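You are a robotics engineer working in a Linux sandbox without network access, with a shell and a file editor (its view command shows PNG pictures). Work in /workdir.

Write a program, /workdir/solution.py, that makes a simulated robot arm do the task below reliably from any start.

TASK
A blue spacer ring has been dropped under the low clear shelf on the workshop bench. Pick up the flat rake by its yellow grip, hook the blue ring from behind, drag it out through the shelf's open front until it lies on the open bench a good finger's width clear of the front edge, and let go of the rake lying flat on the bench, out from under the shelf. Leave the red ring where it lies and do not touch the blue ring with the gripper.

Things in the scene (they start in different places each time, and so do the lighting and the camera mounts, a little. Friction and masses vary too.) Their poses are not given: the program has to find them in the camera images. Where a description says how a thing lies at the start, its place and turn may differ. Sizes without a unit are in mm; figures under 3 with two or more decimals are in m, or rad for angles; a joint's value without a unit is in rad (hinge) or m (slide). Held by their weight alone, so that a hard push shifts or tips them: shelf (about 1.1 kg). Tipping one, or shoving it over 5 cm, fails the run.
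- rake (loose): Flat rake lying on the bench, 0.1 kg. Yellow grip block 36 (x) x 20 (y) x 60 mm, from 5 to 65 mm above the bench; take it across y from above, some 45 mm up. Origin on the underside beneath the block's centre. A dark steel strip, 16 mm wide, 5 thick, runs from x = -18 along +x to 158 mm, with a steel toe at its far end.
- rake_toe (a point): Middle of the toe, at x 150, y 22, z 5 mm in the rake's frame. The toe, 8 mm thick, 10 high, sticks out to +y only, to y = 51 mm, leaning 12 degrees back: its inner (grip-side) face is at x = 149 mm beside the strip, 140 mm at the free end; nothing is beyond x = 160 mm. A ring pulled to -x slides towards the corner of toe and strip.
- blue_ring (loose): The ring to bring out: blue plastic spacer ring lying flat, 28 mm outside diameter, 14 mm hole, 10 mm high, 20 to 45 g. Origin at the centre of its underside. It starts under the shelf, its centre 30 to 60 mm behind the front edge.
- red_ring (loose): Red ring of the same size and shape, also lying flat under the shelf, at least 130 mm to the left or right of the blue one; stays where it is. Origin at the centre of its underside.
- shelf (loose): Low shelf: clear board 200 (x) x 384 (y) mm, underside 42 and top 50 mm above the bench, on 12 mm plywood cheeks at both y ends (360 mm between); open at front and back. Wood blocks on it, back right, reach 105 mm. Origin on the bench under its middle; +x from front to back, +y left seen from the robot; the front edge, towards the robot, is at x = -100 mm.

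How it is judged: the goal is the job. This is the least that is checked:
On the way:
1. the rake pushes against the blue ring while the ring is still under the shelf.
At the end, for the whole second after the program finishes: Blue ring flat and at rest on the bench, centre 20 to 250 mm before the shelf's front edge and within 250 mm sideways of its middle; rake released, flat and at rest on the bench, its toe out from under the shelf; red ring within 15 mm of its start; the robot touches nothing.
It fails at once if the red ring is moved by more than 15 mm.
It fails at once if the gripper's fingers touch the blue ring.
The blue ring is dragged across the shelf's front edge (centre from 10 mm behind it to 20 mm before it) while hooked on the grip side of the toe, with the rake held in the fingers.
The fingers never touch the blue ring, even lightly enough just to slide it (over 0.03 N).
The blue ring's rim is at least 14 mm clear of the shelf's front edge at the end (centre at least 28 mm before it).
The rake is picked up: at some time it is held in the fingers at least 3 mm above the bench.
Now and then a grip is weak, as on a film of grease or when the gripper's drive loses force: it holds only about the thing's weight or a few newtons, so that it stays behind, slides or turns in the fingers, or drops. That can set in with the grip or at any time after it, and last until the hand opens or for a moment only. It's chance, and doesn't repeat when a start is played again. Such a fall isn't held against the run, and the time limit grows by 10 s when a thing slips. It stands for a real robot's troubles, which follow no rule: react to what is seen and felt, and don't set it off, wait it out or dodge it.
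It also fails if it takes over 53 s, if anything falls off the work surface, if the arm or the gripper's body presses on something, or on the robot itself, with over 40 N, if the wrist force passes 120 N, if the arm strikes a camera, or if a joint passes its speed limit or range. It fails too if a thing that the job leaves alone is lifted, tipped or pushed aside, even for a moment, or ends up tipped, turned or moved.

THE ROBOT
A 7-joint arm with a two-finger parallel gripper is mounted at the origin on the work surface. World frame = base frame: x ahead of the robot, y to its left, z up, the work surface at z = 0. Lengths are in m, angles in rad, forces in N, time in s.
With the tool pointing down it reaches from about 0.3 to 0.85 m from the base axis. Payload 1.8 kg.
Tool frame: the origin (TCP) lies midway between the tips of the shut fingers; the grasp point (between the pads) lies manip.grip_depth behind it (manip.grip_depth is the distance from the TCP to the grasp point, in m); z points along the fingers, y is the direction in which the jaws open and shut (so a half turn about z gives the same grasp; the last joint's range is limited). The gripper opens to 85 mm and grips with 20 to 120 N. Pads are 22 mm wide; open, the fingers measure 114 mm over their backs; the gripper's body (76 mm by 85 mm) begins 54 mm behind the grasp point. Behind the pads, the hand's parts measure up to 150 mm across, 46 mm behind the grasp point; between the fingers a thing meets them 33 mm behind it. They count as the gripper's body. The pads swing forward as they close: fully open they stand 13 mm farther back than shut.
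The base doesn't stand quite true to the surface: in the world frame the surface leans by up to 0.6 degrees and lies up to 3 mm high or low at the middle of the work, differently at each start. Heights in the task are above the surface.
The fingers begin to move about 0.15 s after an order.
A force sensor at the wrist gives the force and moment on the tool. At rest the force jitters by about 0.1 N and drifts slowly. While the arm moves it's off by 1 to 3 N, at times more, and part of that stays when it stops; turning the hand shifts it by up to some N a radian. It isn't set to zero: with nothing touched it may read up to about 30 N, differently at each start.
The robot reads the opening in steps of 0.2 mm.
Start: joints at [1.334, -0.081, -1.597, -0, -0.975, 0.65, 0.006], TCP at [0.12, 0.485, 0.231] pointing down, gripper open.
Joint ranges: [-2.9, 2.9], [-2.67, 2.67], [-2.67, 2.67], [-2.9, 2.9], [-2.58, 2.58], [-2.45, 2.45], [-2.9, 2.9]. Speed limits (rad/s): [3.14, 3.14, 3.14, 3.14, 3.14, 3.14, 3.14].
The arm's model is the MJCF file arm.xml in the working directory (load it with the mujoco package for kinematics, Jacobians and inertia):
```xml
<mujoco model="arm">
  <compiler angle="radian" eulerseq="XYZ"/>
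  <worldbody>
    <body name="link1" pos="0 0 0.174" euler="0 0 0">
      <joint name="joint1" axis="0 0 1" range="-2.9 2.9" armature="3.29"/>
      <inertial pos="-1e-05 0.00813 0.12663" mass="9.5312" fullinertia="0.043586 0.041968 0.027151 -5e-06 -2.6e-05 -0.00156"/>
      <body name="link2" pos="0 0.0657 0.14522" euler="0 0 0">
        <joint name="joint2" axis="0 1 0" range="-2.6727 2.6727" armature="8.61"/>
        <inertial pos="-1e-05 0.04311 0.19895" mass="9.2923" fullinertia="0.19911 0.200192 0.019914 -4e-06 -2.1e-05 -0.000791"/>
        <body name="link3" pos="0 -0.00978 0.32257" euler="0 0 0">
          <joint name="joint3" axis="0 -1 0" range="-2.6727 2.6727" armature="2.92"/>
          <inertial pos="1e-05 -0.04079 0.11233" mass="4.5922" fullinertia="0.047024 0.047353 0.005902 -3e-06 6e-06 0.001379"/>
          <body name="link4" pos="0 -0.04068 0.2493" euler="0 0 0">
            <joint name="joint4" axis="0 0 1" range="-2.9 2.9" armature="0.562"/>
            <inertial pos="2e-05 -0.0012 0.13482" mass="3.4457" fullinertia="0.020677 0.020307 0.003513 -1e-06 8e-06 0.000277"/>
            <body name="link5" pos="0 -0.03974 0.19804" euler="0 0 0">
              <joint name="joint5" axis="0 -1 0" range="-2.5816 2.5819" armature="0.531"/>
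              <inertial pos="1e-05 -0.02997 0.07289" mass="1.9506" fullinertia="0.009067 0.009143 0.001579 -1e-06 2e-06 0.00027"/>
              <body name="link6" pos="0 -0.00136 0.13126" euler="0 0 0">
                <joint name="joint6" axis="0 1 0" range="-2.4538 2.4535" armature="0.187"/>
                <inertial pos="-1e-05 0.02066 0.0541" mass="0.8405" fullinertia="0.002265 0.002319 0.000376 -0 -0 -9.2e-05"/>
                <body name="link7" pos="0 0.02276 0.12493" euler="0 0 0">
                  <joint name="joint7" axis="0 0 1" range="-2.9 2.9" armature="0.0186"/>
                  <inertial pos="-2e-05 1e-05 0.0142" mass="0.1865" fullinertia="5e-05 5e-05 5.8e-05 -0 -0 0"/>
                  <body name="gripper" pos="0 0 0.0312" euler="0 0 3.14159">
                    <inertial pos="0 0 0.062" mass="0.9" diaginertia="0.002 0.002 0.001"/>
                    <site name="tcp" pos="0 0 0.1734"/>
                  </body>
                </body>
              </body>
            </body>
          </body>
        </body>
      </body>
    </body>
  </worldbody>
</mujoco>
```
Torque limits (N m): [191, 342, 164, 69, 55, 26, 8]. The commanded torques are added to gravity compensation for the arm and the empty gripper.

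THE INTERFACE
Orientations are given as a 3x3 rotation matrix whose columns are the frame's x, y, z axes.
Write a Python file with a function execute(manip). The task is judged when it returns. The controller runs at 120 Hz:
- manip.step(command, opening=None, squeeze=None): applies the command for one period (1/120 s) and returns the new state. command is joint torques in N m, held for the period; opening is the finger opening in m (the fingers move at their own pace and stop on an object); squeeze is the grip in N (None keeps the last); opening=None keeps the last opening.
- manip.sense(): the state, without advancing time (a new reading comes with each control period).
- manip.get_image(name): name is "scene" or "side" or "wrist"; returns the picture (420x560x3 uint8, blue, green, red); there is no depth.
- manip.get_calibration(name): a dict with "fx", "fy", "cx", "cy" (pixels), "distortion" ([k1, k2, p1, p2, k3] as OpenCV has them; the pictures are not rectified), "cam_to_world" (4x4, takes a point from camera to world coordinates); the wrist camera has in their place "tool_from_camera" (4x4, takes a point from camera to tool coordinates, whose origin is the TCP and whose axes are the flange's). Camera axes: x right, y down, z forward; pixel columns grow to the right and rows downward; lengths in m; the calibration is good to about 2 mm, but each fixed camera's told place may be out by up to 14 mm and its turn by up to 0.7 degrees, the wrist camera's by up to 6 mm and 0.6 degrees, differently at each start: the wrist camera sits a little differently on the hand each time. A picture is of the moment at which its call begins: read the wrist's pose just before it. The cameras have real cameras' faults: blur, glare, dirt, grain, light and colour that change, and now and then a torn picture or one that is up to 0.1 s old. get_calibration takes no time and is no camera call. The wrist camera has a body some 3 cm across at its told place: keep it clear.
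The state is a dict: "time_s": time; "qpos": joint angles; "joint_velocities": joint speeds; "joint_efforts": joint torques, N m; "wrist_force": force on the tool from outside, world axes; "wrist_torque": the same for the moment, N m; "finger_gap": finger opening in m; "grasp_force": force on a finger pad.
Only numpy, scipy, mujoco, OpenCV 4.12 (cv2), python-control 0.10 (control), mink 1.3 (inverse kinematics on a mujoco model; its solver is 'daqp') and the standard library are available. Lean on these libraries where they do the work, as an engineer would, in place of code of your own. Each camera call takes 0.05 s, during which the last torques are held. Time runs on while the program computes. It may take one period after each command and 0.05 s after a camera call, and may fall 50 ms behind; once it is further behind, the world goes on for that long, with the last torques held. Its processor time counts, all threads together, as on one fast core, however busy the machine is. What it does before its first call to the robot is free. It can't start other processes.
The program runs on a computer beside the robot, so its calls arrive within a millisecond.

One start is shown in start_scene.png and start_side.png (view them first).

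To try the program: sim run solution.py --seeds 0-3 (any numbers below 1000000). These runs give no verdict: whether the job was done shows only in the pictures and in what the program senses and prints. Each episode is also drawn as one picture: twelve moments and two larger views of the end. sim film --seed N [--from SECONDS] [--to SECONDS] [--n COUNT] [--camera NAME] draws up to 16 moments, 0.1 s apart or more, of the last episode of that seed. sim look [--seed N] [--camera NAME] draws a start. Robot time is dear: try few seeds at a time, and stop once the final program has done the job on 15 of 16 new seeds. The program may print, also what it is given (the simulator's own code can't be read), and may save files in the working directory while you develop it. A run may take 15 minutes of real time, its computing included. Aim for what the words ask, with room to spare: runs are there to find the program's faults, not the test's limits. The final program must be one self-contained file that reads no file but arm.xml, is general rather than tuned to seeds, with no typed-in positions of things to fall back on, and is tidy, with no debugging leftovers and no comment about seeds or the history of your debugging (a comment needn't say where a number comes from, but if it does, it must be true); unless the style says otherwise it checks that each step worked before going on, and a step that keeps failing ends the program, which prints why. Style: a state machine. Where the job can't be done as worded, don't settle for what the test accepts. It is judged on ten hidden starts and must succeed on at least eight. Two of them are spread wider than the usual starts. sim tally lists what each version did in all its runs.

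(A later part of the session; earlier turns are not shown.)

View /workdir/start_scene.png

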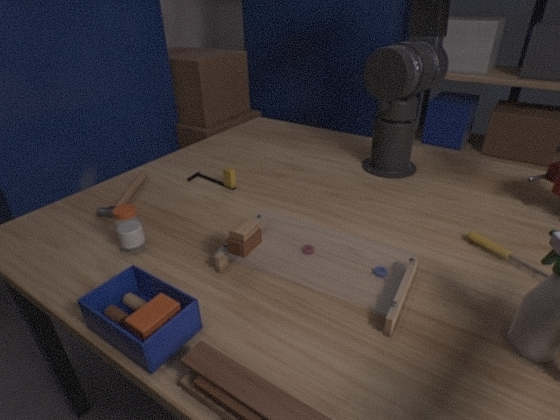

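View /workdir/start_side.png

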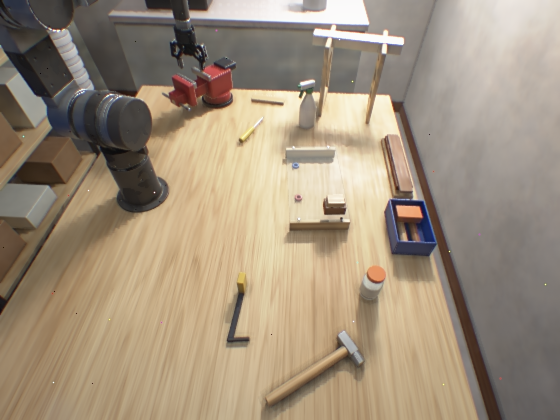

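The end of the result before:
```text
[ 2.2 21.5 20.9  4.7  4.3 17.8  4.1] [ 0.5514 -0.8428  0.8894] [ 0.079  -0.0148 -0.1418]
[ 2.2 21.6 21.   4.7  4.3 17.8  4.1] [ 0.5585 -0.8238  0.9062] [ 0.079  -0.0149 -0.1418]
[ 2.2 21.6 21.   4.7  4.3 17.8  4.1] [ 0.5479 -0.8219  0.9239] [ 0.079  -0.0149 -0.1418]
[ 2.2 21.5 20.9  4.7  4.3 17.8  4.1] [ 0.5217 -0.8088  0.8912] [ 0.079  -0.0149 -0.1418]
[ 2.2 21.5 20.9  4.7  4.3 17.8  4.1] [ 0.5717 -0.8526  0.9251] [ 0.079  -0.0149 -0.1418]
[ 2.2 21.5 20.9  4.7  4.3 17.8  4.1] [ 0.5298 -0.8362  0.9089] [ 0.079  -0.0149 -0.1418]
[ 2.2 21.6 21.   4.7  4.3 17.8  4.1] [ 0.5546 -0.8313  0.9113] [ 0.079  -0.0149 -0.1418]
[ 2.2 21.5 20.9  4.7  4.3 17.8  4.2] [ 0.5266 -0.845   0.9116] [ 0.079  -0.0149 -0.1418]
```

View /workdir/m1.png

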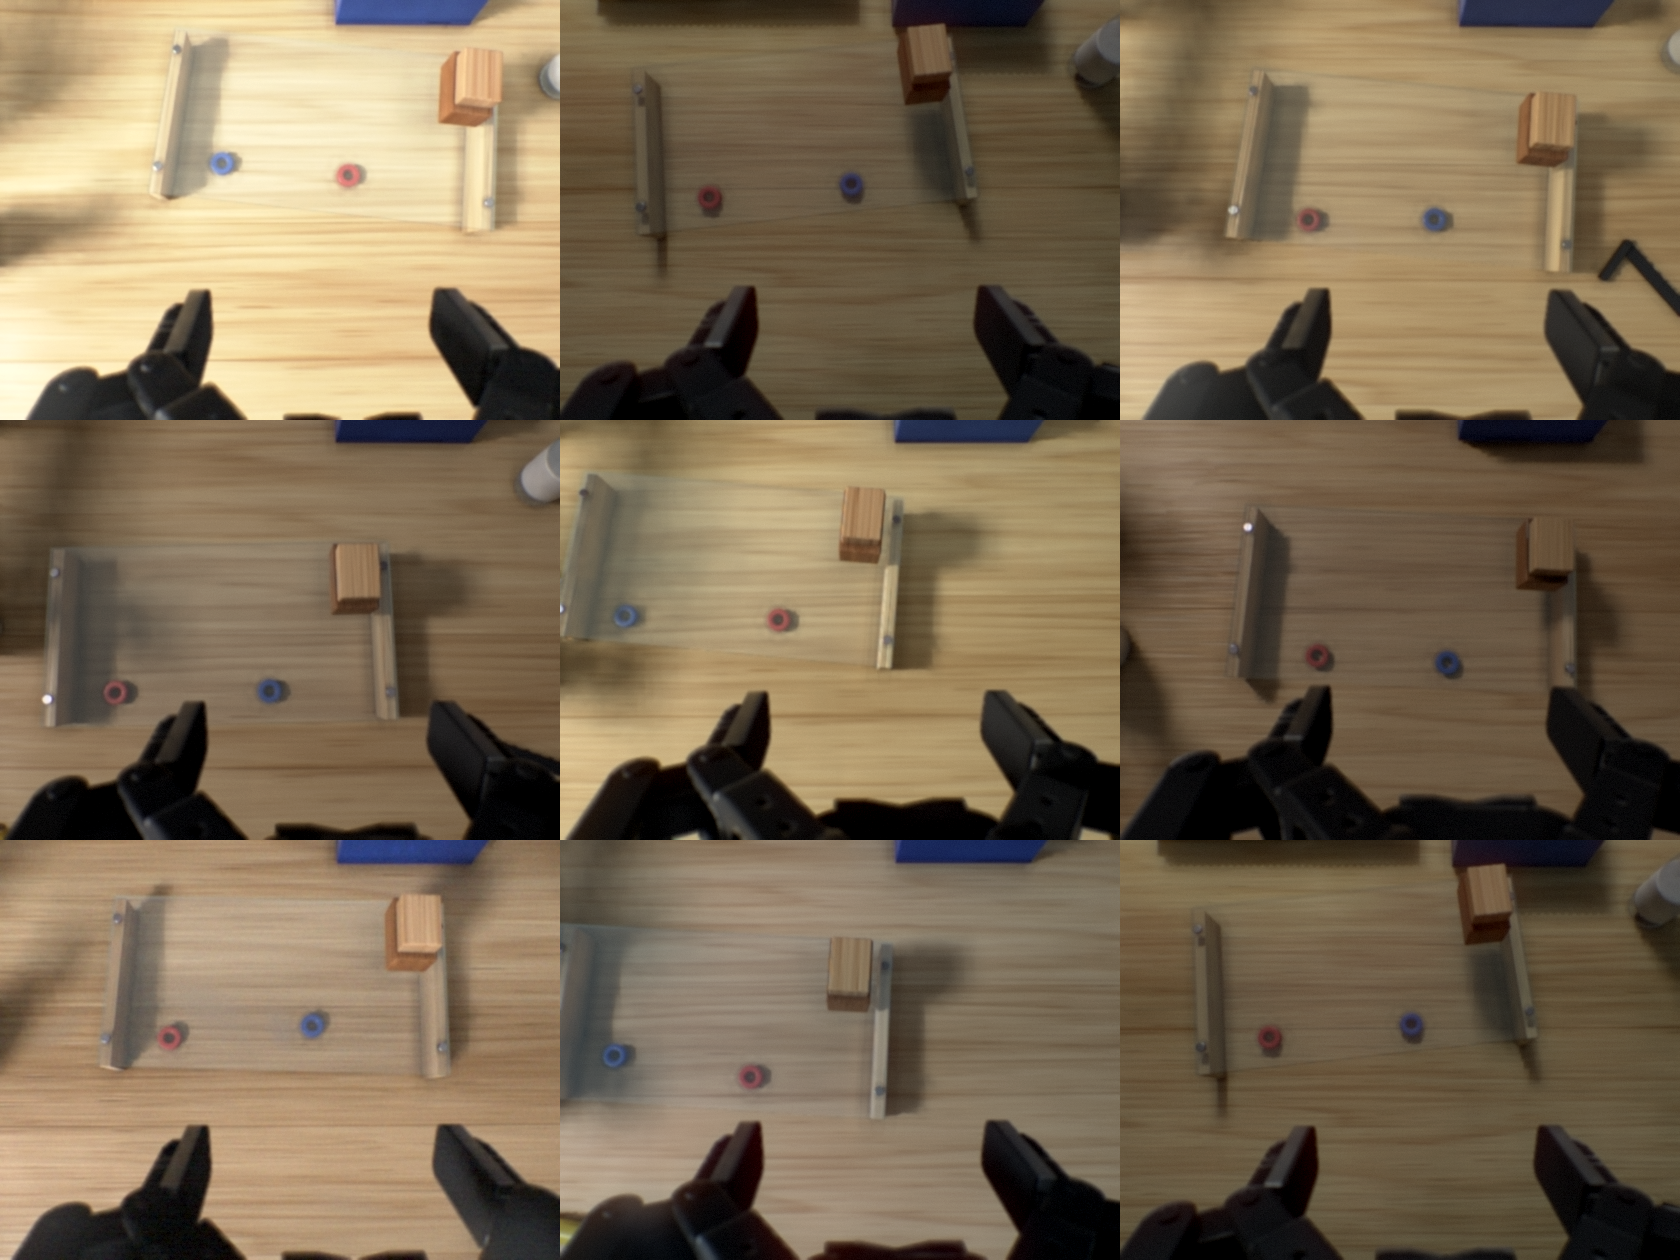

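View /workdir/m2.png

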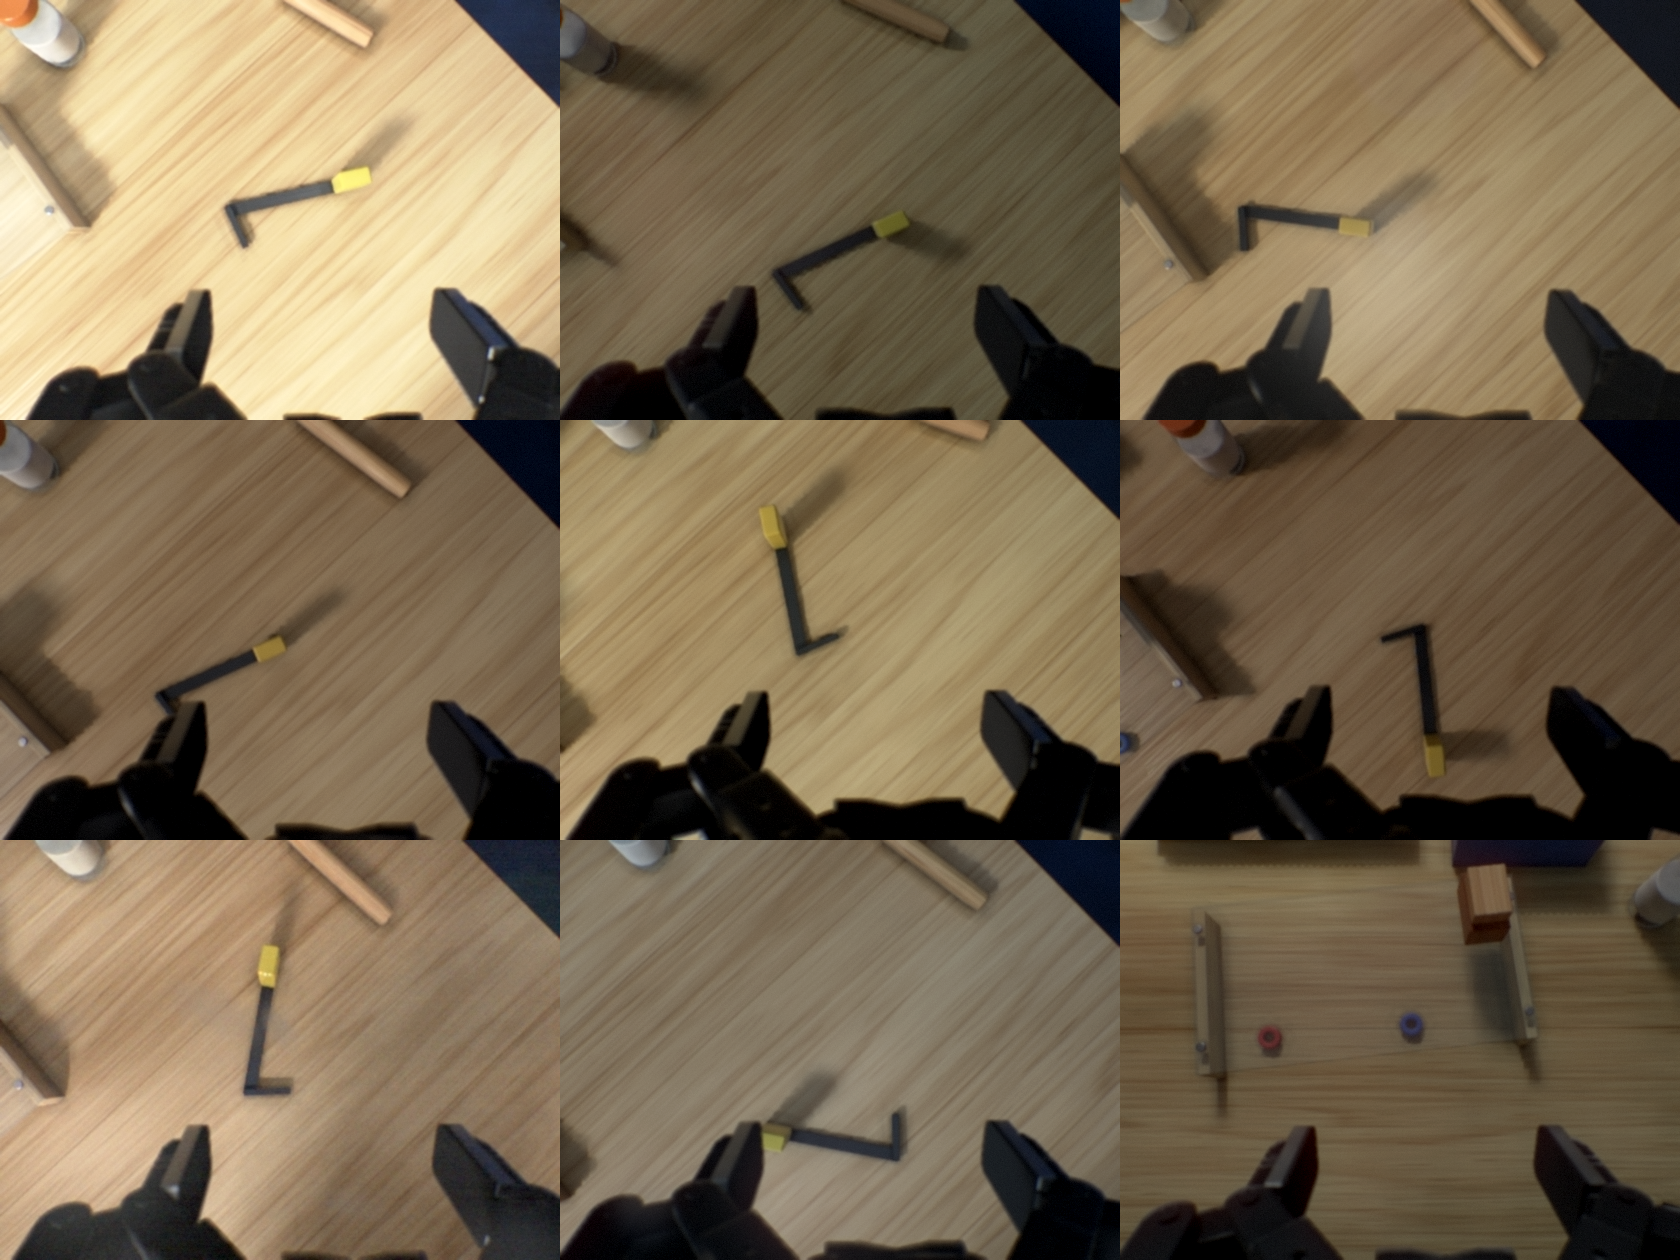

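```bash
cd /workdir; cat > vis_part.py <<'EOF'
class View:
    """One picture together with the camera's model and pose."""

    def __init__(self, image, calibration, cam_to_world):
        c = calibration
        self.K = np.array([[c["fx"], 0, c["cx"]], [0, c["fy"], c["cy"]], [0, 0, 1.0]])
        self.image = cv2.undistort(image, self.K, np.asarray(c["distortion"], float))
        self.centre = cam_to_world[:3, 3]
        self.P = self.K @ np.linalg.inv(cam_to_world)[:3]
        log = np.log(cv2.GaussianBlur(self.image.astype(np.float32), (0, 0), 0.7) + 6)
        b, g, r = cv2.split(log)
        self.light = (b + g + r) / 3
        self.blue = b - (g + r) / 2
        self.red = r - g

    def project(self, points):
        p = points @ self.P[:, :3].T + self.P[:, 3]
        return p[..., :2] / p[..., 2:]

    def plan(self, channel, grid, z):
        H = self.P @ grid.to_world(z)
        return cv2.warpPerspective(channel, H, grid.size, flags=cv2.INTER_LINEAR | cv2.WARP_INVERSE_MAP,
                                   borderMode=cv2.BORDER_REPLICATE)


class Grid:
    """A raster on the bench: columns along its own x axis, rows along its y axis."""

    def __init__(self, centre, half, pitch, yaw=0.0):
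        n = np.round(np.asarray(half) / pitch).astype(int)
        self.size = (2 * int(n[0]) + 1, 2 * int(n[1]) + 1)
        self.pitch = pitch
        self.axes = rot_z(yaw)[:2, :2] * pitch
        self.corner = np.asarray(centre[:2]) - self.axes @ n

    def to_world(self, z):
        A = np.zeros((4, 3))
        A[:2, :2], A[:, 2] = self.axes, [*self.corner, z, 1]
        return A

    def point(self, col, row):
        return self.corner + self.axes @ [col, row]
EOF
cat > common.py <<'EOF'
import pickle,time
exec(open('arm_part.py').read()); exec(open('vis_part.py').read())
np.set_printoptions(precision=4,suppress=True,linewidth=170)
def views(f):
    o=pickle.load(open(f,'rb')); V=[]
    for n,T,im in o['shots']:
        c=o['cal'][n]; V.append(View(im,c,T@c['tool_from_camera'] if n=='wrist' else c['cam_to_world']))
    return V
def norm(a,p=0.5):
    lo,hi=np.percentile(a,[p,100-p]); return cv2.cvtColor((np.clip((a-lo)/(hi-lo),0,1)*255).astype(np.uint8),8)
EOF
python - <<'EOF'
exec(open('common.py').read())
rows=[]
for s in (0,1,5,7):
    v=views(f'data/s{s}.pkl')[2]
    g=Grid((0.65,0.06),(0.16,0.3),0.001)
    im=v.plan(v.image,g,.05)
    rows.append(np.vstack([cv2.convertScaleAbs(im,alpha=150/im.mean()),norm(v.plan(v.blue,g,.05),3)]))
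cv2.imwrite('m1.png',np.hstack(rows))
o=pickle.load(open('data/s0.pkl','rb'));L=o['log']
for r in L[4:60:3]: print('%.2f'%r[0],((r[1:8]-r[8:15])*1e3).round(1),r[1:8])
EOF
```

View /workdir/m1.png

```text
0.03 [-0.   0.3 -0.5  0.1 -0.2  0.1  0. ] [ 1.3342 -0.0755 -1.6102  0.0014 -0.9773  0.6504  0.0062]
0.11 [-0.   0.5 -0.8  0.1 -0.3  0.2  0. ] [ 1.3342 -0.0755 -1.6102  0.0014 -0.9773  0.6504  0.0062]
0.18 [-0.   0.2 -0.3  0.1 -0.1  0.   0. ] [ 1.3342 -0.0755 -1.6102  0.0014 -0.9773  0.6504  0.0062]
0.21 [  0.5 -18.4 -16.7   0.4   0.6  -6.3   0.4] [ 1.3354 -0.0975 -1.6311  0.     -0.9764  0.6316  0.0074]
0.23 [-0.3 -9.6 -5.9 -0.8 -0.9  5.1  0.5] [ 1.3353 -0.0977 -1.6312 -0.     -0.9764  0.6316  0.0074]
0.26 [-1.7 -3.3 -0.3 -1.2  3.2 -0.7  0.5] [ 1.3349 -0.0982 -1.6316 -0.     -0.9766  0.6314  0.0075]
0.28 [-2.2  0.8  2.  -1.2  3.8 -2.4  0.7] [ 1.3342 -0.0992 -1.6324 -0.     -0.9768  0.631   0.0077]
0.31 [-1.8  2.7  2.  -1.   0.9  1.1  1. ] [ 1.3331 -0.1007 -1.6336 -0.     -0.9773  0.6304  0.008 ]
0.33 [-1.   3.4  0.9 -0.7 -1.1  2.9  1.4] [ 1.3314 -0.1029 -1.6353 -0.     -0.9779  0.6295  0.0084]
0.36 [-0.3  3.8  0.8 -0.4 -1.5  1.6  1.9] [ 1.3292 -0.1059 -1.6377 -0.     -0.9788  0.6284  0.0089]
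0.38 [-0.1  3.7  1.6 -0.5 -1.1 -0.   2.2] [ 1.3263 -0.1098 -1.6408 -0.     -0.9799  0.6269  0.0096]
0.41 [-0.4  2.9  2.5 -0.9 -0.8 -0.8  1.7] [ 1.3227 -0.1146 -1.6446 -0.0001 -0.9813  0.625   0.0105]
0.43 [-0.6  1.9  3.1 -1.2 -0.8 -0.7  1.2] [ 1.3182 -0.1205 -1.6491 -0.0001 -0.983   0.6227  0.0115]
0.46 [-0.6  1.2  3.  -1.3 -0.9 -0.5  0.9] [ 1.313  -0.1274 -1.6545 -0.0001 -0.985   0.6201  0.0127]
0.48 [-0.4  1.   2.2 -1.2 -1.  -0.4  0.7] [ 1.3068 -0.1354 -1.6607 -0.0002 -0.9873  0.617   0.0141]
0.51 [-0.2  1.3  1.  -1.1 -1.1 -0.4  0.6] [ 1.2996 -0.1445 -1.6677 -0.0002 -0.99    0.6136  0.0156]
0.53 [-0.2  1.6 -0.1 -1.1 -1.1 -0.2  0.6] [ 1.2914 -0.1548 -1.6756 -0.0003 -0.9929  0.6097  0.0172]
0.56 [-0.3  1.7 -0.8 -1.2 -1.1 -0.2  0.5] [ 1.2822 -0.1662 -1.6842 -0.0004 -0.9963  0.6055  0.0189]
0.58 [-0.4  1.5 -0.7 -1.4 -1.  -0.2  0.4] [ 1.2719 -0.1787 -1.6935 -0.0005 -0.9999  0.6009  0.0208]
```

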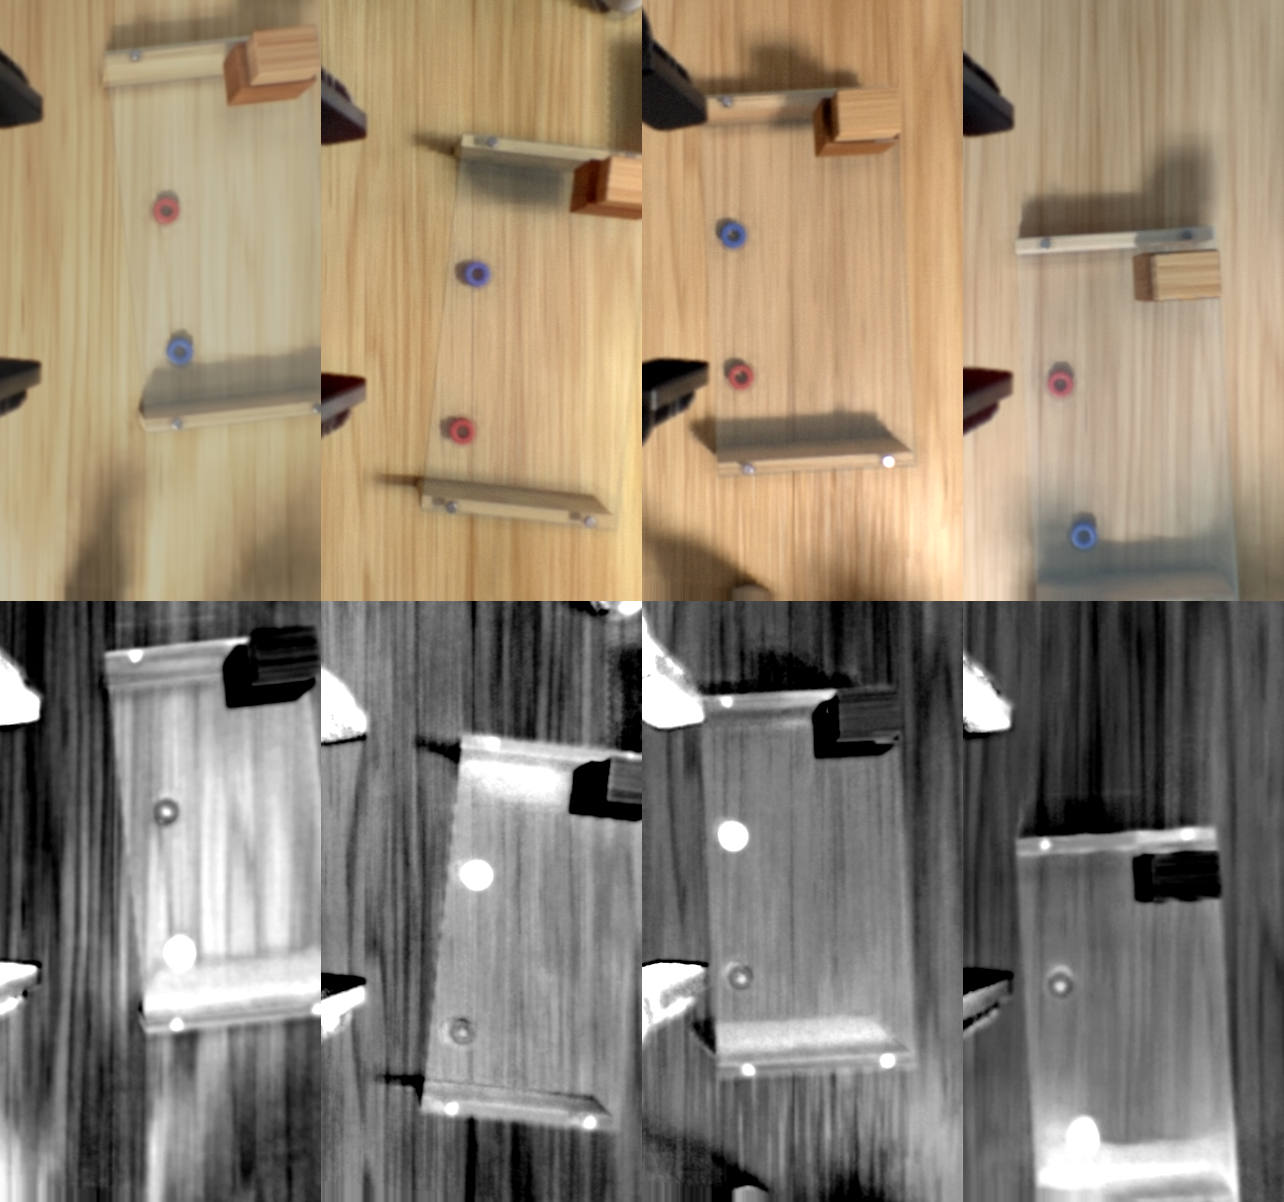

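```bash
cd /workdir; cat > vis_part.py <<'EOF'
# ---------------------------------------------------------------- vision

class View:
    """One picture, rectified, with the camera's pose and log-colour channels that ignore exposure."""

    def __init__(self, image, calibration, camera_pose):
        c = calibration
        K = np.array([[c["fx"], 0, c["cx"]], [0, c["fy"], c["cy"]], [0, 0, 1.0]])
        self.image = cv2.undistort(image, K, np.asarray(c["distortion"], float))
        self.P = K @ np.linalg.inv(camera_pose)[:3]
        b, g, r = cv2.split(np.log(cv2.GaussianBlur(self.image.astype(np.float32), (0, 0), 0.7) + 6))
        self.channels = {"dark": -(g + r) / 2, "blue": b - (g + r) / 2, "red": r - g, "yellow": np.minimum(g, r) - b}

    def sample(self, channel, frames, points):
        """The channel at n body points for each of m body poses (4x4): m x n, NaN outside the picture."""
        A = (self.P @ frames).astype(np.float32)
        p = (A.reshape(-1, 4) @ np.c_[points, np.ones(len(points))].T.astype(np.float32)).reshape(len(A), 3, -1)
        return cv2.remap(self.channels[channel], p[:, 0] / p[:, 2], p[:, 1] / p[:, 2], cv2.INTER_LINEAR,
                         borderValue=float("nan"))

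    def spots(self, channel, centre, reach, z, radius, count):
        """The strongest round spots of a colour in the plane at height z, as (contrast, [x, y])."""
        pitch = radius / 7
        n = int(reach / pitch)
        corner = np.asarray(centre[:2]) - n * pitch
        H = self.P @ np.array([[pitch, 0, corner[0]], [0, pitch, corner[1]], [0, 0, z], [0, 0, 1]])
        plan = cv2.warpPerspective(self.channels[channel], H, (2 * n + 1, 2 * n + 1),
                                   flags=cv2.INTER_LINEAR | cv2.WARP_INVERSE_MAP, borderValue=0)
        u, v = np.meshgrid(np.arange(-15, 16), np.arange(-15, 16))
        r = np.hypot(u, v)
        disc = (r <= 7).astype(np.float32)
        rim = ((r > 11) & (r <= 13)).astype(np.uint8)
        score = cv2.filter2D(plan, -1, disc / disc.sum()) - cv2.dilate(cv2.blur(plan, (4, 4)), rim)
        found = []
        for _ in range(count):
            _, best, _, (col, row) = cv2.minMaxLoc(score)
            near = (slice(max(row - 10, 0), row + 11), slice(max(col - 10, 0), col + 11))
            patch = plan[near]
            m = cv2.moments((patch > (patch.max() + patch.min()) / 2).astype(np.uint8))
            if m["m00"] > 0:
                found.append((best, corner + pitch * np.array([near[1].start + m["m10"] / m["m00"],
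                                                               near[0].start + m["m01"] / m["m00"]])))
            cv2.circle(score, (col, row), 20, -1.0, -1)
        return found


def frames(poses):
    """4x4 frames for rows of (x, y, z, yaw) or (x, y, z, yaw, pitch)."""
    poses = np.atleast_2d(poses)
    T = np.tile(np.eye(4), (len(poses), 1, 1))
    angles = np.c_[poses[:, 3:], np.zeros((len(poses), 5 - poses.shape[1]))]
    T[:, :3, :3] = Rotation.from_euler("ZY", angles).as_matrix()
    T[:, :3, 3] = poses[:, :3]
    return T


def lattice(*axes):
    return np.stack(np.meshgrid(*axes, indexing="ij"), -1).reshape(-1, len(axes))


def edge(start, end, outward, count):
    """Pairs of points (in mm) just inside and just outside a straight edge."""
    p = np.linspace(start, end, count)
    return np.stack([p - outward, p + outward]) / 1000


class Outline:
    """A thing's look as groups of point pairs: a channel is higher at the first point than at the second."""

    def __init__(self, *groups):
        self.groups = [(channel, full, np.concatenate(pairs, 1)) for channel, full, pairs in groups]

    def contrast(self, view, poses):
        """For each group and pose, the mean contrast as a share of that group's full contrast."""
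        T = frames(poses)
        rows = []
        for channel, full, (inside, outside) in self.groups:
            step = view.sample(channel, T, inside) - view.sample(channel, T, outside)
            rows.append(np.nan_to_num(np.tanh(step / full)).mean(1))
        return np.array(rows)

    def best(self, view, poses):
        score = np.concatenate([self.contrast(view, poses[i:i + 8000]).mean(0) for i in range(0, len(poses), 8000)])
        return poses[np.argmax(score)]

    def refine(self, view, pose, steps):
        """Pattern search round a pose; returns the pose and its groups' contrasts."""
        offsets = lattice(*[np.array([0, -1, 1]) * s if s else [0.0] for s in steps])
        for shrink in (1, 1, 1, 0.5, 0.5, 0.5, 0.25, 0.25, 0.25, 0.12, 0.12):
            pose = self.best(view, pose + shrink * offsets)
        return pose, self.contrast(view, pose)[:, 0]


def rake_outline(d):
    """The rake's dark strip, dark toe and yellow top, probed d mm to either side of their edges."""
    x, y = np.array([d, 0, 0]), np.array([0, d, 0])
    strip = [edge([35, 8, 4], [130, 8, 4], y, 8), edge([35, -8, 4], [150, -8, 4], -y, 8)]
    toe = [edge([147, 18, 7], [141, 46, 7], -x, 4), edge([158, 0, 7], [149, 46, 7], x, 5),
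           edge([144, 51, 7], [145, 51, 7], y, 1)]
    top = [edge([-12, s * 10, 65], [12, s * 10, 65], s * y, 3) for s in (-1, 1)]
    top += [edge([s * 18, -5, 65], [s * 18, 5, 65], s * x, 2) for s in (-1, 1)]
    for pairs in top:
        pairs[1, :, :2] *= 1
    return Outline(("dark", 0.6, strip), ("dark", 0.6, toe), ("yellow", 0.4, top))


def shelf_outline(d):
    """The clear board is paler than the wood round it, and so are the four screw heads in it."""
    x, y = np.array([d, 0, 0]), np.array([0, d, 0])
    long_edges = [edge([-100, -185, 48], [-100, 185, 48], -x, 16), edge([100, -110, 48], [100, 185, 48], x, 10)]
    ends = [edge([-95, 192, 48], [95, 192, 48], y, 10), edge([-95, -192, 48], [10, -192, 48], -y, 8)]
    heads = lattice([-70, 70], [-186, 186], [51])
    screws = [np.stack([heads, heads + [s * 11, 0, 0]]) / 1000 for s in (-1, 1)]
    return Outline(("blue", 0.12, long_edges), ("blue", 0.15, ends), ("blue", 0.2, screws))


RAKE_COARSE, RAKE_FINE = rake_outline(4), rake_outline(2.5)
SHELF_COARSE, SHELF_FINE = shelf_outline(6), shelf_outline(3)


def find_ring(view, colour, centre, reach, z=0.0):
    spots = view.spots(colour, centre, reach, z + 0.007, RING_RADIUS, 1)
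    return spots[0]


def find_rake(view, centre, reach):
    """The rake's pose (x, y, z, yaw): a yellow block with the dark strip and toe leading from it."""
    around = lattice(np.arange(-12, 13, 4e0) / 1000, np.arange(-12, 13, 4e0) / 1000, [0], np.arange(0, 6.28, 0.045))
    fits = []
    for _, spot in view.spots("yellow", centre, reach, 0.045, 0.02, 6):
        pose = RAKE_COARSE.best(view, around + [*spot, 0, 0])
        fits.append(RAKE_COARSE.refine(view, pose, (0.002, 0.002, 0, 0.015)))
    pose, c = max(fits, key=lambda fit: fit[1].sum())
    return RAKE_FINE.refine(view, pose, (0.0015, 0.0015, 0.003, 0.01)), sorted([round(float(f[1].mean()),2) for f in fits])


def find_shelf(view, ring):
    """The shelf's pose (x, y, z, yaw), given where the blue ring lies under it."""
    x, y, yaw = lattice(np.arange(-0.085, -0.02, 0.005), np.arange(-0.165, 0.166, 0.005), np.arange(-0.48, 0.49, 0.03)).T
    c, s = np.cos(yaw), np.sin(yaw)
    poses = np.c_[ring[0] - c * x + s * y, ring[1] - s * x - c * y, 0 * x, yaw]
    pose, _ = SHELF_COARSE.refine(view, SHELF_COARSE.best(view, poses), (0.002, 0.002, 0.004, 0.01))
    return SHELF_FINE.refine(view, pose, (0.0015, 0.0015, 0.003, 0.008))
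RING_RADIUS=0.014
EOF
cat >> common.py <<'EOF'
def draw(v,im,pose,pts,col):
    p=(v.P@frames(pose)[0]@np.c_[np.array(pts)/1000,np.ones(len(pts))].T); p=(p[:2]/p[2]).T
    cv2.polylines(im,[np.round(p*8).astype(np.int32)],True,col,1,cv2.LINE_AA,3)
def dshelf(v,im,p): draw(v,im,p,[[-100,-192,50],[100,-192,50],[100,192,50],[-100,192,50]],(0,255,0))
def drake(v,im,p):
    draw(v,im,p,[[18,8,5],[149,8,5],[140,51,5],[148,52,5],[160,-8,5],[18,-8,5]],(0,255,0)); draw(v,im,p,[[-18,-10,65],[18,-10,65],[18,10,65],[-18,10,65]],(255,0,255))
def dring(v,im,xy,z=0): draw(v,im,[*xy[:2],z,0],[[15*np.cos(a),15*np.sin(a),8] for a in np.arange(0,6.28,.4)],(255,255,0))
def bright(v): return cv2.convertScaleAbs(v.image,alpha=130/v.image.mean())
def mont(I,f,n=3):
    I=list(I)+[I[0]*0]*(-len(I)%n); cv2.imwrite(f,np.vstack([np.hstack(I[i:i+n]) for i in range(0,len(I),n)]))
EOF
cat > t1.py <<'EOF'
exec(open('common.py').read())
cv2.setNumThreads(1)
A=[];B=[]
for s in range(8):
    V=views(f'data/s{s}.pkl'); print('--',s)
    for v in V[:2]:
        t=time.time();r=v.spots('blue',(0.6,0),0.35,0.007,0.014,2);t1=time.time()-t
        t=time.time();k=find_rake(v,(0.45,-0.15),0.55);print(' fixed',[(round(a,2),b) for a,b in r],k,'%.2f %.2f'%(t1,time.time()-t))
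    v=V[2]; r=v.spots('blue',r[0][1],0.08,0.007,0.014,2);t=time.time()
    p,c=find_shelf(v,r[0][1]);t=time.time()-t
    red=v.spots('red',p,0.2,0.007,0.014,2)
    loc=lambda x:(rot_z(-p[3])[:2,:2]@(x-p[:2])*1000).round(0)
    print(' shelf',p,c,'%.2f'%t,[(round(a,2),b) for a,b in r],loc(r[0][1]),[(round(a,2),loc(b)) for a,b in red])
    im=bright(v);dshelf(v,im,p);dring(v,im,r[0][1]);dring(v,im,red[0][1]);A.append(im)
    v=V[4];k=find_rake(v,k[0][0],0.15);print(' rake',k); im=bright(v);drake(v,im,k[0][0]);B.append(im)
mont(A,'m1.png');mont(B,'m2.png')
EOF
python t1.py
```

```text
-- 0
 fixed [(0.29, array([0.6664, 0.1087])), (0.02, array([ 0.4588, -0.3431]))] ((array([ 0.5432, -0.2258,  0.006 ,  5.7988]), array([0.033 , 0.3381, 0.0147], dtype=float32)), [0.04, 0.06, 0.09, 0.11, 0.12, 0.16]) 0.01 0.08
 fixed [(0.26, array([0.678, 0.118])), (0.07, array([ 0.4752, -0.3378]))] ((array([ 0.4082, -0.4739,  0.0023,  1.0693]), array([0.5945, 0.6501, 0.4092], dtype=float32)), [0.05, 0.1, 0.17, 0.18, 0.34, 0.68]) 0.01 0.07
 shelf [ 0.7147 -0.0091  0.0025 -0.1155] [0.4999 0.5851 0.543 ] 0.05 [(0.4, array([0.6809, 0.118 ])), (0.0, array([0.7478, 0.0938]))] [-48. 122.] [(0.3, array([-45., -34.])), (0.03, array([-102.,  182.]))]
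 rake ((array([ 0.4113, -0.465 ,  0.0026,  1.0526]), array([0.6881, 0.5685, 0.4378], dtype=float32)), [0.13, 0.14, 0.14, 0.19, 0.22, 0.67])
-- 1
 fixed [(0.33, array([0.6765, 0.0329])), (0.03, array([0.7369, 0.2701]))] ((array([ 0.9683, -0.0729, -0.0008,  4.683 ]), array([0.5355, 0.0419, 0.1079], dtype=float32)), [0.06, 0.06, 0.07, 0.09, 0.11, 0.31]) 0.01 0.07
 fixed [(0.39, array([0.6587, 0.0103])), (0.03, array([ 0.6755, -0.0752]))] ((array([ 0.3899, -0.4258, -0.0026,  1.2599]), array([0.6134, 0.6214, 0.3556], dtype=float32)), [0.07, 0.13, 0.17, 0.18, 0.25, 0.67]) 0.01 0.07
 shelf [ 0.7111  0.0921 -0.0034  0.1069] [0.5046 0.6497 0.7075] 0.05 [(0.52, array([0.6542, 0.0325])), (0.01, array([ 0.7217, -0.0632]))] [-63. -53.] [(0.58, array([-187.,   80.])), (0.39, array([-61., 120.]))]
 rake ((array([ 0.3875, -0.4109, -0.0011,  1.255 ]), array([0.782 , 0.5028, 0.6665], dtype=float32)), [0.09, 0.2, 0.25, 0.26, 0.27, 0.8])
-- 2
 fixed [(0.24, array([0.6222, 0.0213])), (0.07, array([ 0.7098, -0.1739]))] ((array([ 0.7843, -0.1184,  0.0011,  5.8006]), array([ 0.0508,  0.525 , -0.0039], dtype=float32)), [0.08, 0.09, 0.11, 0.13, 0.21, 0.23]) 0.01 0.07
 fixed [(0.24, array([0.6281, 0.0156])), (0.06, array([0.9288, 0.0247]))] ((array([ 0.4803, -0.3255,  0.0004,  0.7175]), array([0.5758, 0.5782, 0.3354], dtype=float32)), [0.11, 0.14, 0.17, 0.2, 0.34, 0.63]) 0.01 0.07
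 shelf [ 0.6678  0.04   -0.0015 -0.1032] [0.4637 0.6387 0.5673] 0.05 [(0.49, array([0.6109, 0.0045])), (0.0, array([0.6216, 0.0767]))] [-53. -41.] [(0.19, array([-69., 111.])), (0.01, array([-209.,  159.]))]
 rake ((array([ 0.4633, -0.328 , -0.0026,  0.6979]), array([0.7657, 0.5303, 0.4404], dtype=float32)), [0.12, 0.14, 0.15, 0.19, 0.32, 0.7])
-- 3
 fixed [(0.25, array([0.561 , 0.0619])), (0.04, array([ 0.6686, -0.1034]))] ((array([ 0.762 , -0.0279,  0.    ,  4.0095]), array([0.1383, 0.0561, 0.0948], dtype=float32)), [0.04, 0.07, 0.07, 0.08, 0.13, 0.13]) 0.01 0.07
 fixed [(0.2, array([0.5583, 0.0445])), (0.07, array([0.9383, 0.0087]))] ((array([ 0.4418, -0.3687,  0.0023,  1.2481]), array([0.5606, 0.626 , 0.4107], dtype=float32)), [0.11, 0.18, 0.21, 0.27, 0.29, 0.66]) 0.01 0.07
 shelf [0.6153 0.113  0.0026 0.0207] [0.5427 0.8262 0.7305] 0.05 [(0.5, array([0.5495, 0.0583])), (0.01, array([0.4847, 0.1049]))] [-67. -53.] [(0.23, array([-65., 131.])), (0.01, array([150., 185.]))]
 rake ((array([ 0.4337, -0.3566, -0.0053,  1.2263]), array([0.8199, 0.1705, 0.5827], dtype=float32)), [0.06, 0.21, 0.21, 0.22, 0.33, 0.63])
-- 4
 fixed [(0.19, array([0.6233, 0.3092])), (0.07, array([ 0.4458, -0.3431]))] ((array([ 0.7996,  0.3598, -0.0023,  3.0625]), array([0.3299, 0.0139, 0.0561], dtype=float32)), [0.07, 0.07, 0.1, 0.12, 0.14, 0.16]) 0.01 0.08
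 fixed [(0.13, array([0.6292, 0.3106])), (0.06, array([ 0.4685, -0.3386]))] ((array([ 0.5814, -0.4191,  0.0105,  2.5611]), array([0.5564, 0.6124, 0.4026], dtype=float32)), [0.13, 0.14, 0.14, 0.21, 0.26, 0.65]) 0.01 0.07
 shelf [ 0.6933  0.1711 -0.0035 -0.0918] [0.6293 0.6403 0.5012] 0.05 [(0.37, array([0.6399, 0.3097])), (0.01, array([0.561 , 0.2482]))] [-66. 133.] [(0.28, array([-53., -55.])), (0.02, array([ -92., -202.]))]
 rake ((array([ 0.5904, -0.4054, -0.0098,  2.5939]), array([0.7455, 0.724 , 0.4925], dtype=float32)), [0.15, 0.18, 0.23, 0.38, 0.75])
-- 5
 fixed [(0.29, array([ 0.5788, -0.0181])), (0.04, array([ 0.6886, -0.1977]))] ((array([ 0.6338, -0.629 ,  0.    ,  6.2793]), array([0.0611, 0.2047, 0.1056], dtype=float32)), [0.06, 0.07, 0.08, 0.09, 0.13, 0.17]) 0.01 0.07
 fixed [(0.21, array([ 0.5733, -0.0054])), (0.17, array([ 0.9414, -0.091 ]))] ((array([ 0.297 , -0.3043, -0.0041,  5.6618]), array([0.761 , 0.7791, 0.2888], dtype=float32)), [0.06, 0.08, 0.14, 0.19, 0.21, 0.71]) 0.01 0.07
 shelf [ 0.6558  0.0405  0.0001 -0.0545] [0.4512 0.6217 0.6257] 0.05 [(0.61, array([ 0.5827, -0.0106])), (0.0, array([0.5752, 0.0576]))] [-70. -55.] [(0.31, array([-70., 102.])), (0.06, array([  41., -178.]))]
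 rake ((array([ 0.305 , -0.3085, -0.0165,  5.6477]), array([0.9097, 0.9385, 0.5502], dtype=float32)), [0.2, 0.2, 0.27, 0.3, 0.37, 0.82])
-- 6
 fixed [(0.23, array([0.6594, 0.0056])), (0.03, array([0.5838, 0.2255]))] ((array([0.8086, 0.2106, 0.0034, 3.1239]), array([0.2144, 0.1354, 0.0078], dtype=float32)), [0.08, 0.09, 0.1, 0.1, 0.15, 0.16]) 0.01 0.07
 fixed [(0.29, array([0.663 , 0.0194])), (0.08, array([0.9283, 0.026 ]))] ((array([ 0.5337, -0.4353,  0.0082,  2.2039]), array([0.7458, 0.6923, 0.4678], dtype=float32)), [0.07, 0.1, 0.19, 0.25, 0.31, 0.76]) 0.01 0.07
 shelf [ 0.6938  0.051   0.0055 -0.0247] [0.7183 0.6775 0.5591] 0.05 [(0.49, array([0.6531, 0.0066])), (0.01, array([ 0.7313, -0.052 ]))] [-40. -45.] [(0.26, array([-59., 129.])), (0.01, array([-44., 194.]))]
 rake ((array([ 0.5246, -0.4379,  0.0113,  2.2199]), array([0.7365, 0.6153, 0.4732], dtype=float32)), [0.08, 0.11, 0.17, 0.18, 0.69])
-- 7
 fixed [(0.21, array([0.6039, 0.3235])), (0.01, array([ 0.9166, -0.2494]))] ((array([0.9898, 0.0351, 0.0004, 4.4874]), array([0.1569, 0.0971, 0.0794], dtype=float32)), [0.06, 0.08, 0.08, 0.09, 0.12, 0.14]) 0.01 0.07
 fixed [(0.21, array([0.6096, 0.3331])), (0.04, array([ 0.8029, -0.3372]))] ((array([ 0.4181, -0.2517,  0.0008,  3.7519]), array([0.4721, 0.6097, 0.3179], dtype=float32)), [0.07, 0.08, 0.13, 0.16, 0.21, 0.59]) 0.01 0.07
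 shelf [ 0.654   0.1823  0.0011 -0.0607] [0.5157 0.3713 0.3283] 0.05 [(0.37, array([0.6158, 0.3211])), (0.0, array([0.5463, 0.3965]))] [-47. 136.] [(0.28, array([-62., -33.])), (0.0, array([ -18., -159.]))]
 rake ((array([ 0.4192, -0.2493, -0.0124,  3.772 ]), array([0.7193, 0.571 , 0.4715], dtype=float32)), [0.06, 0.14, 0.21, 0.23, 0.69])
```

View /workdir/m1.png

View /workdir/m2.png

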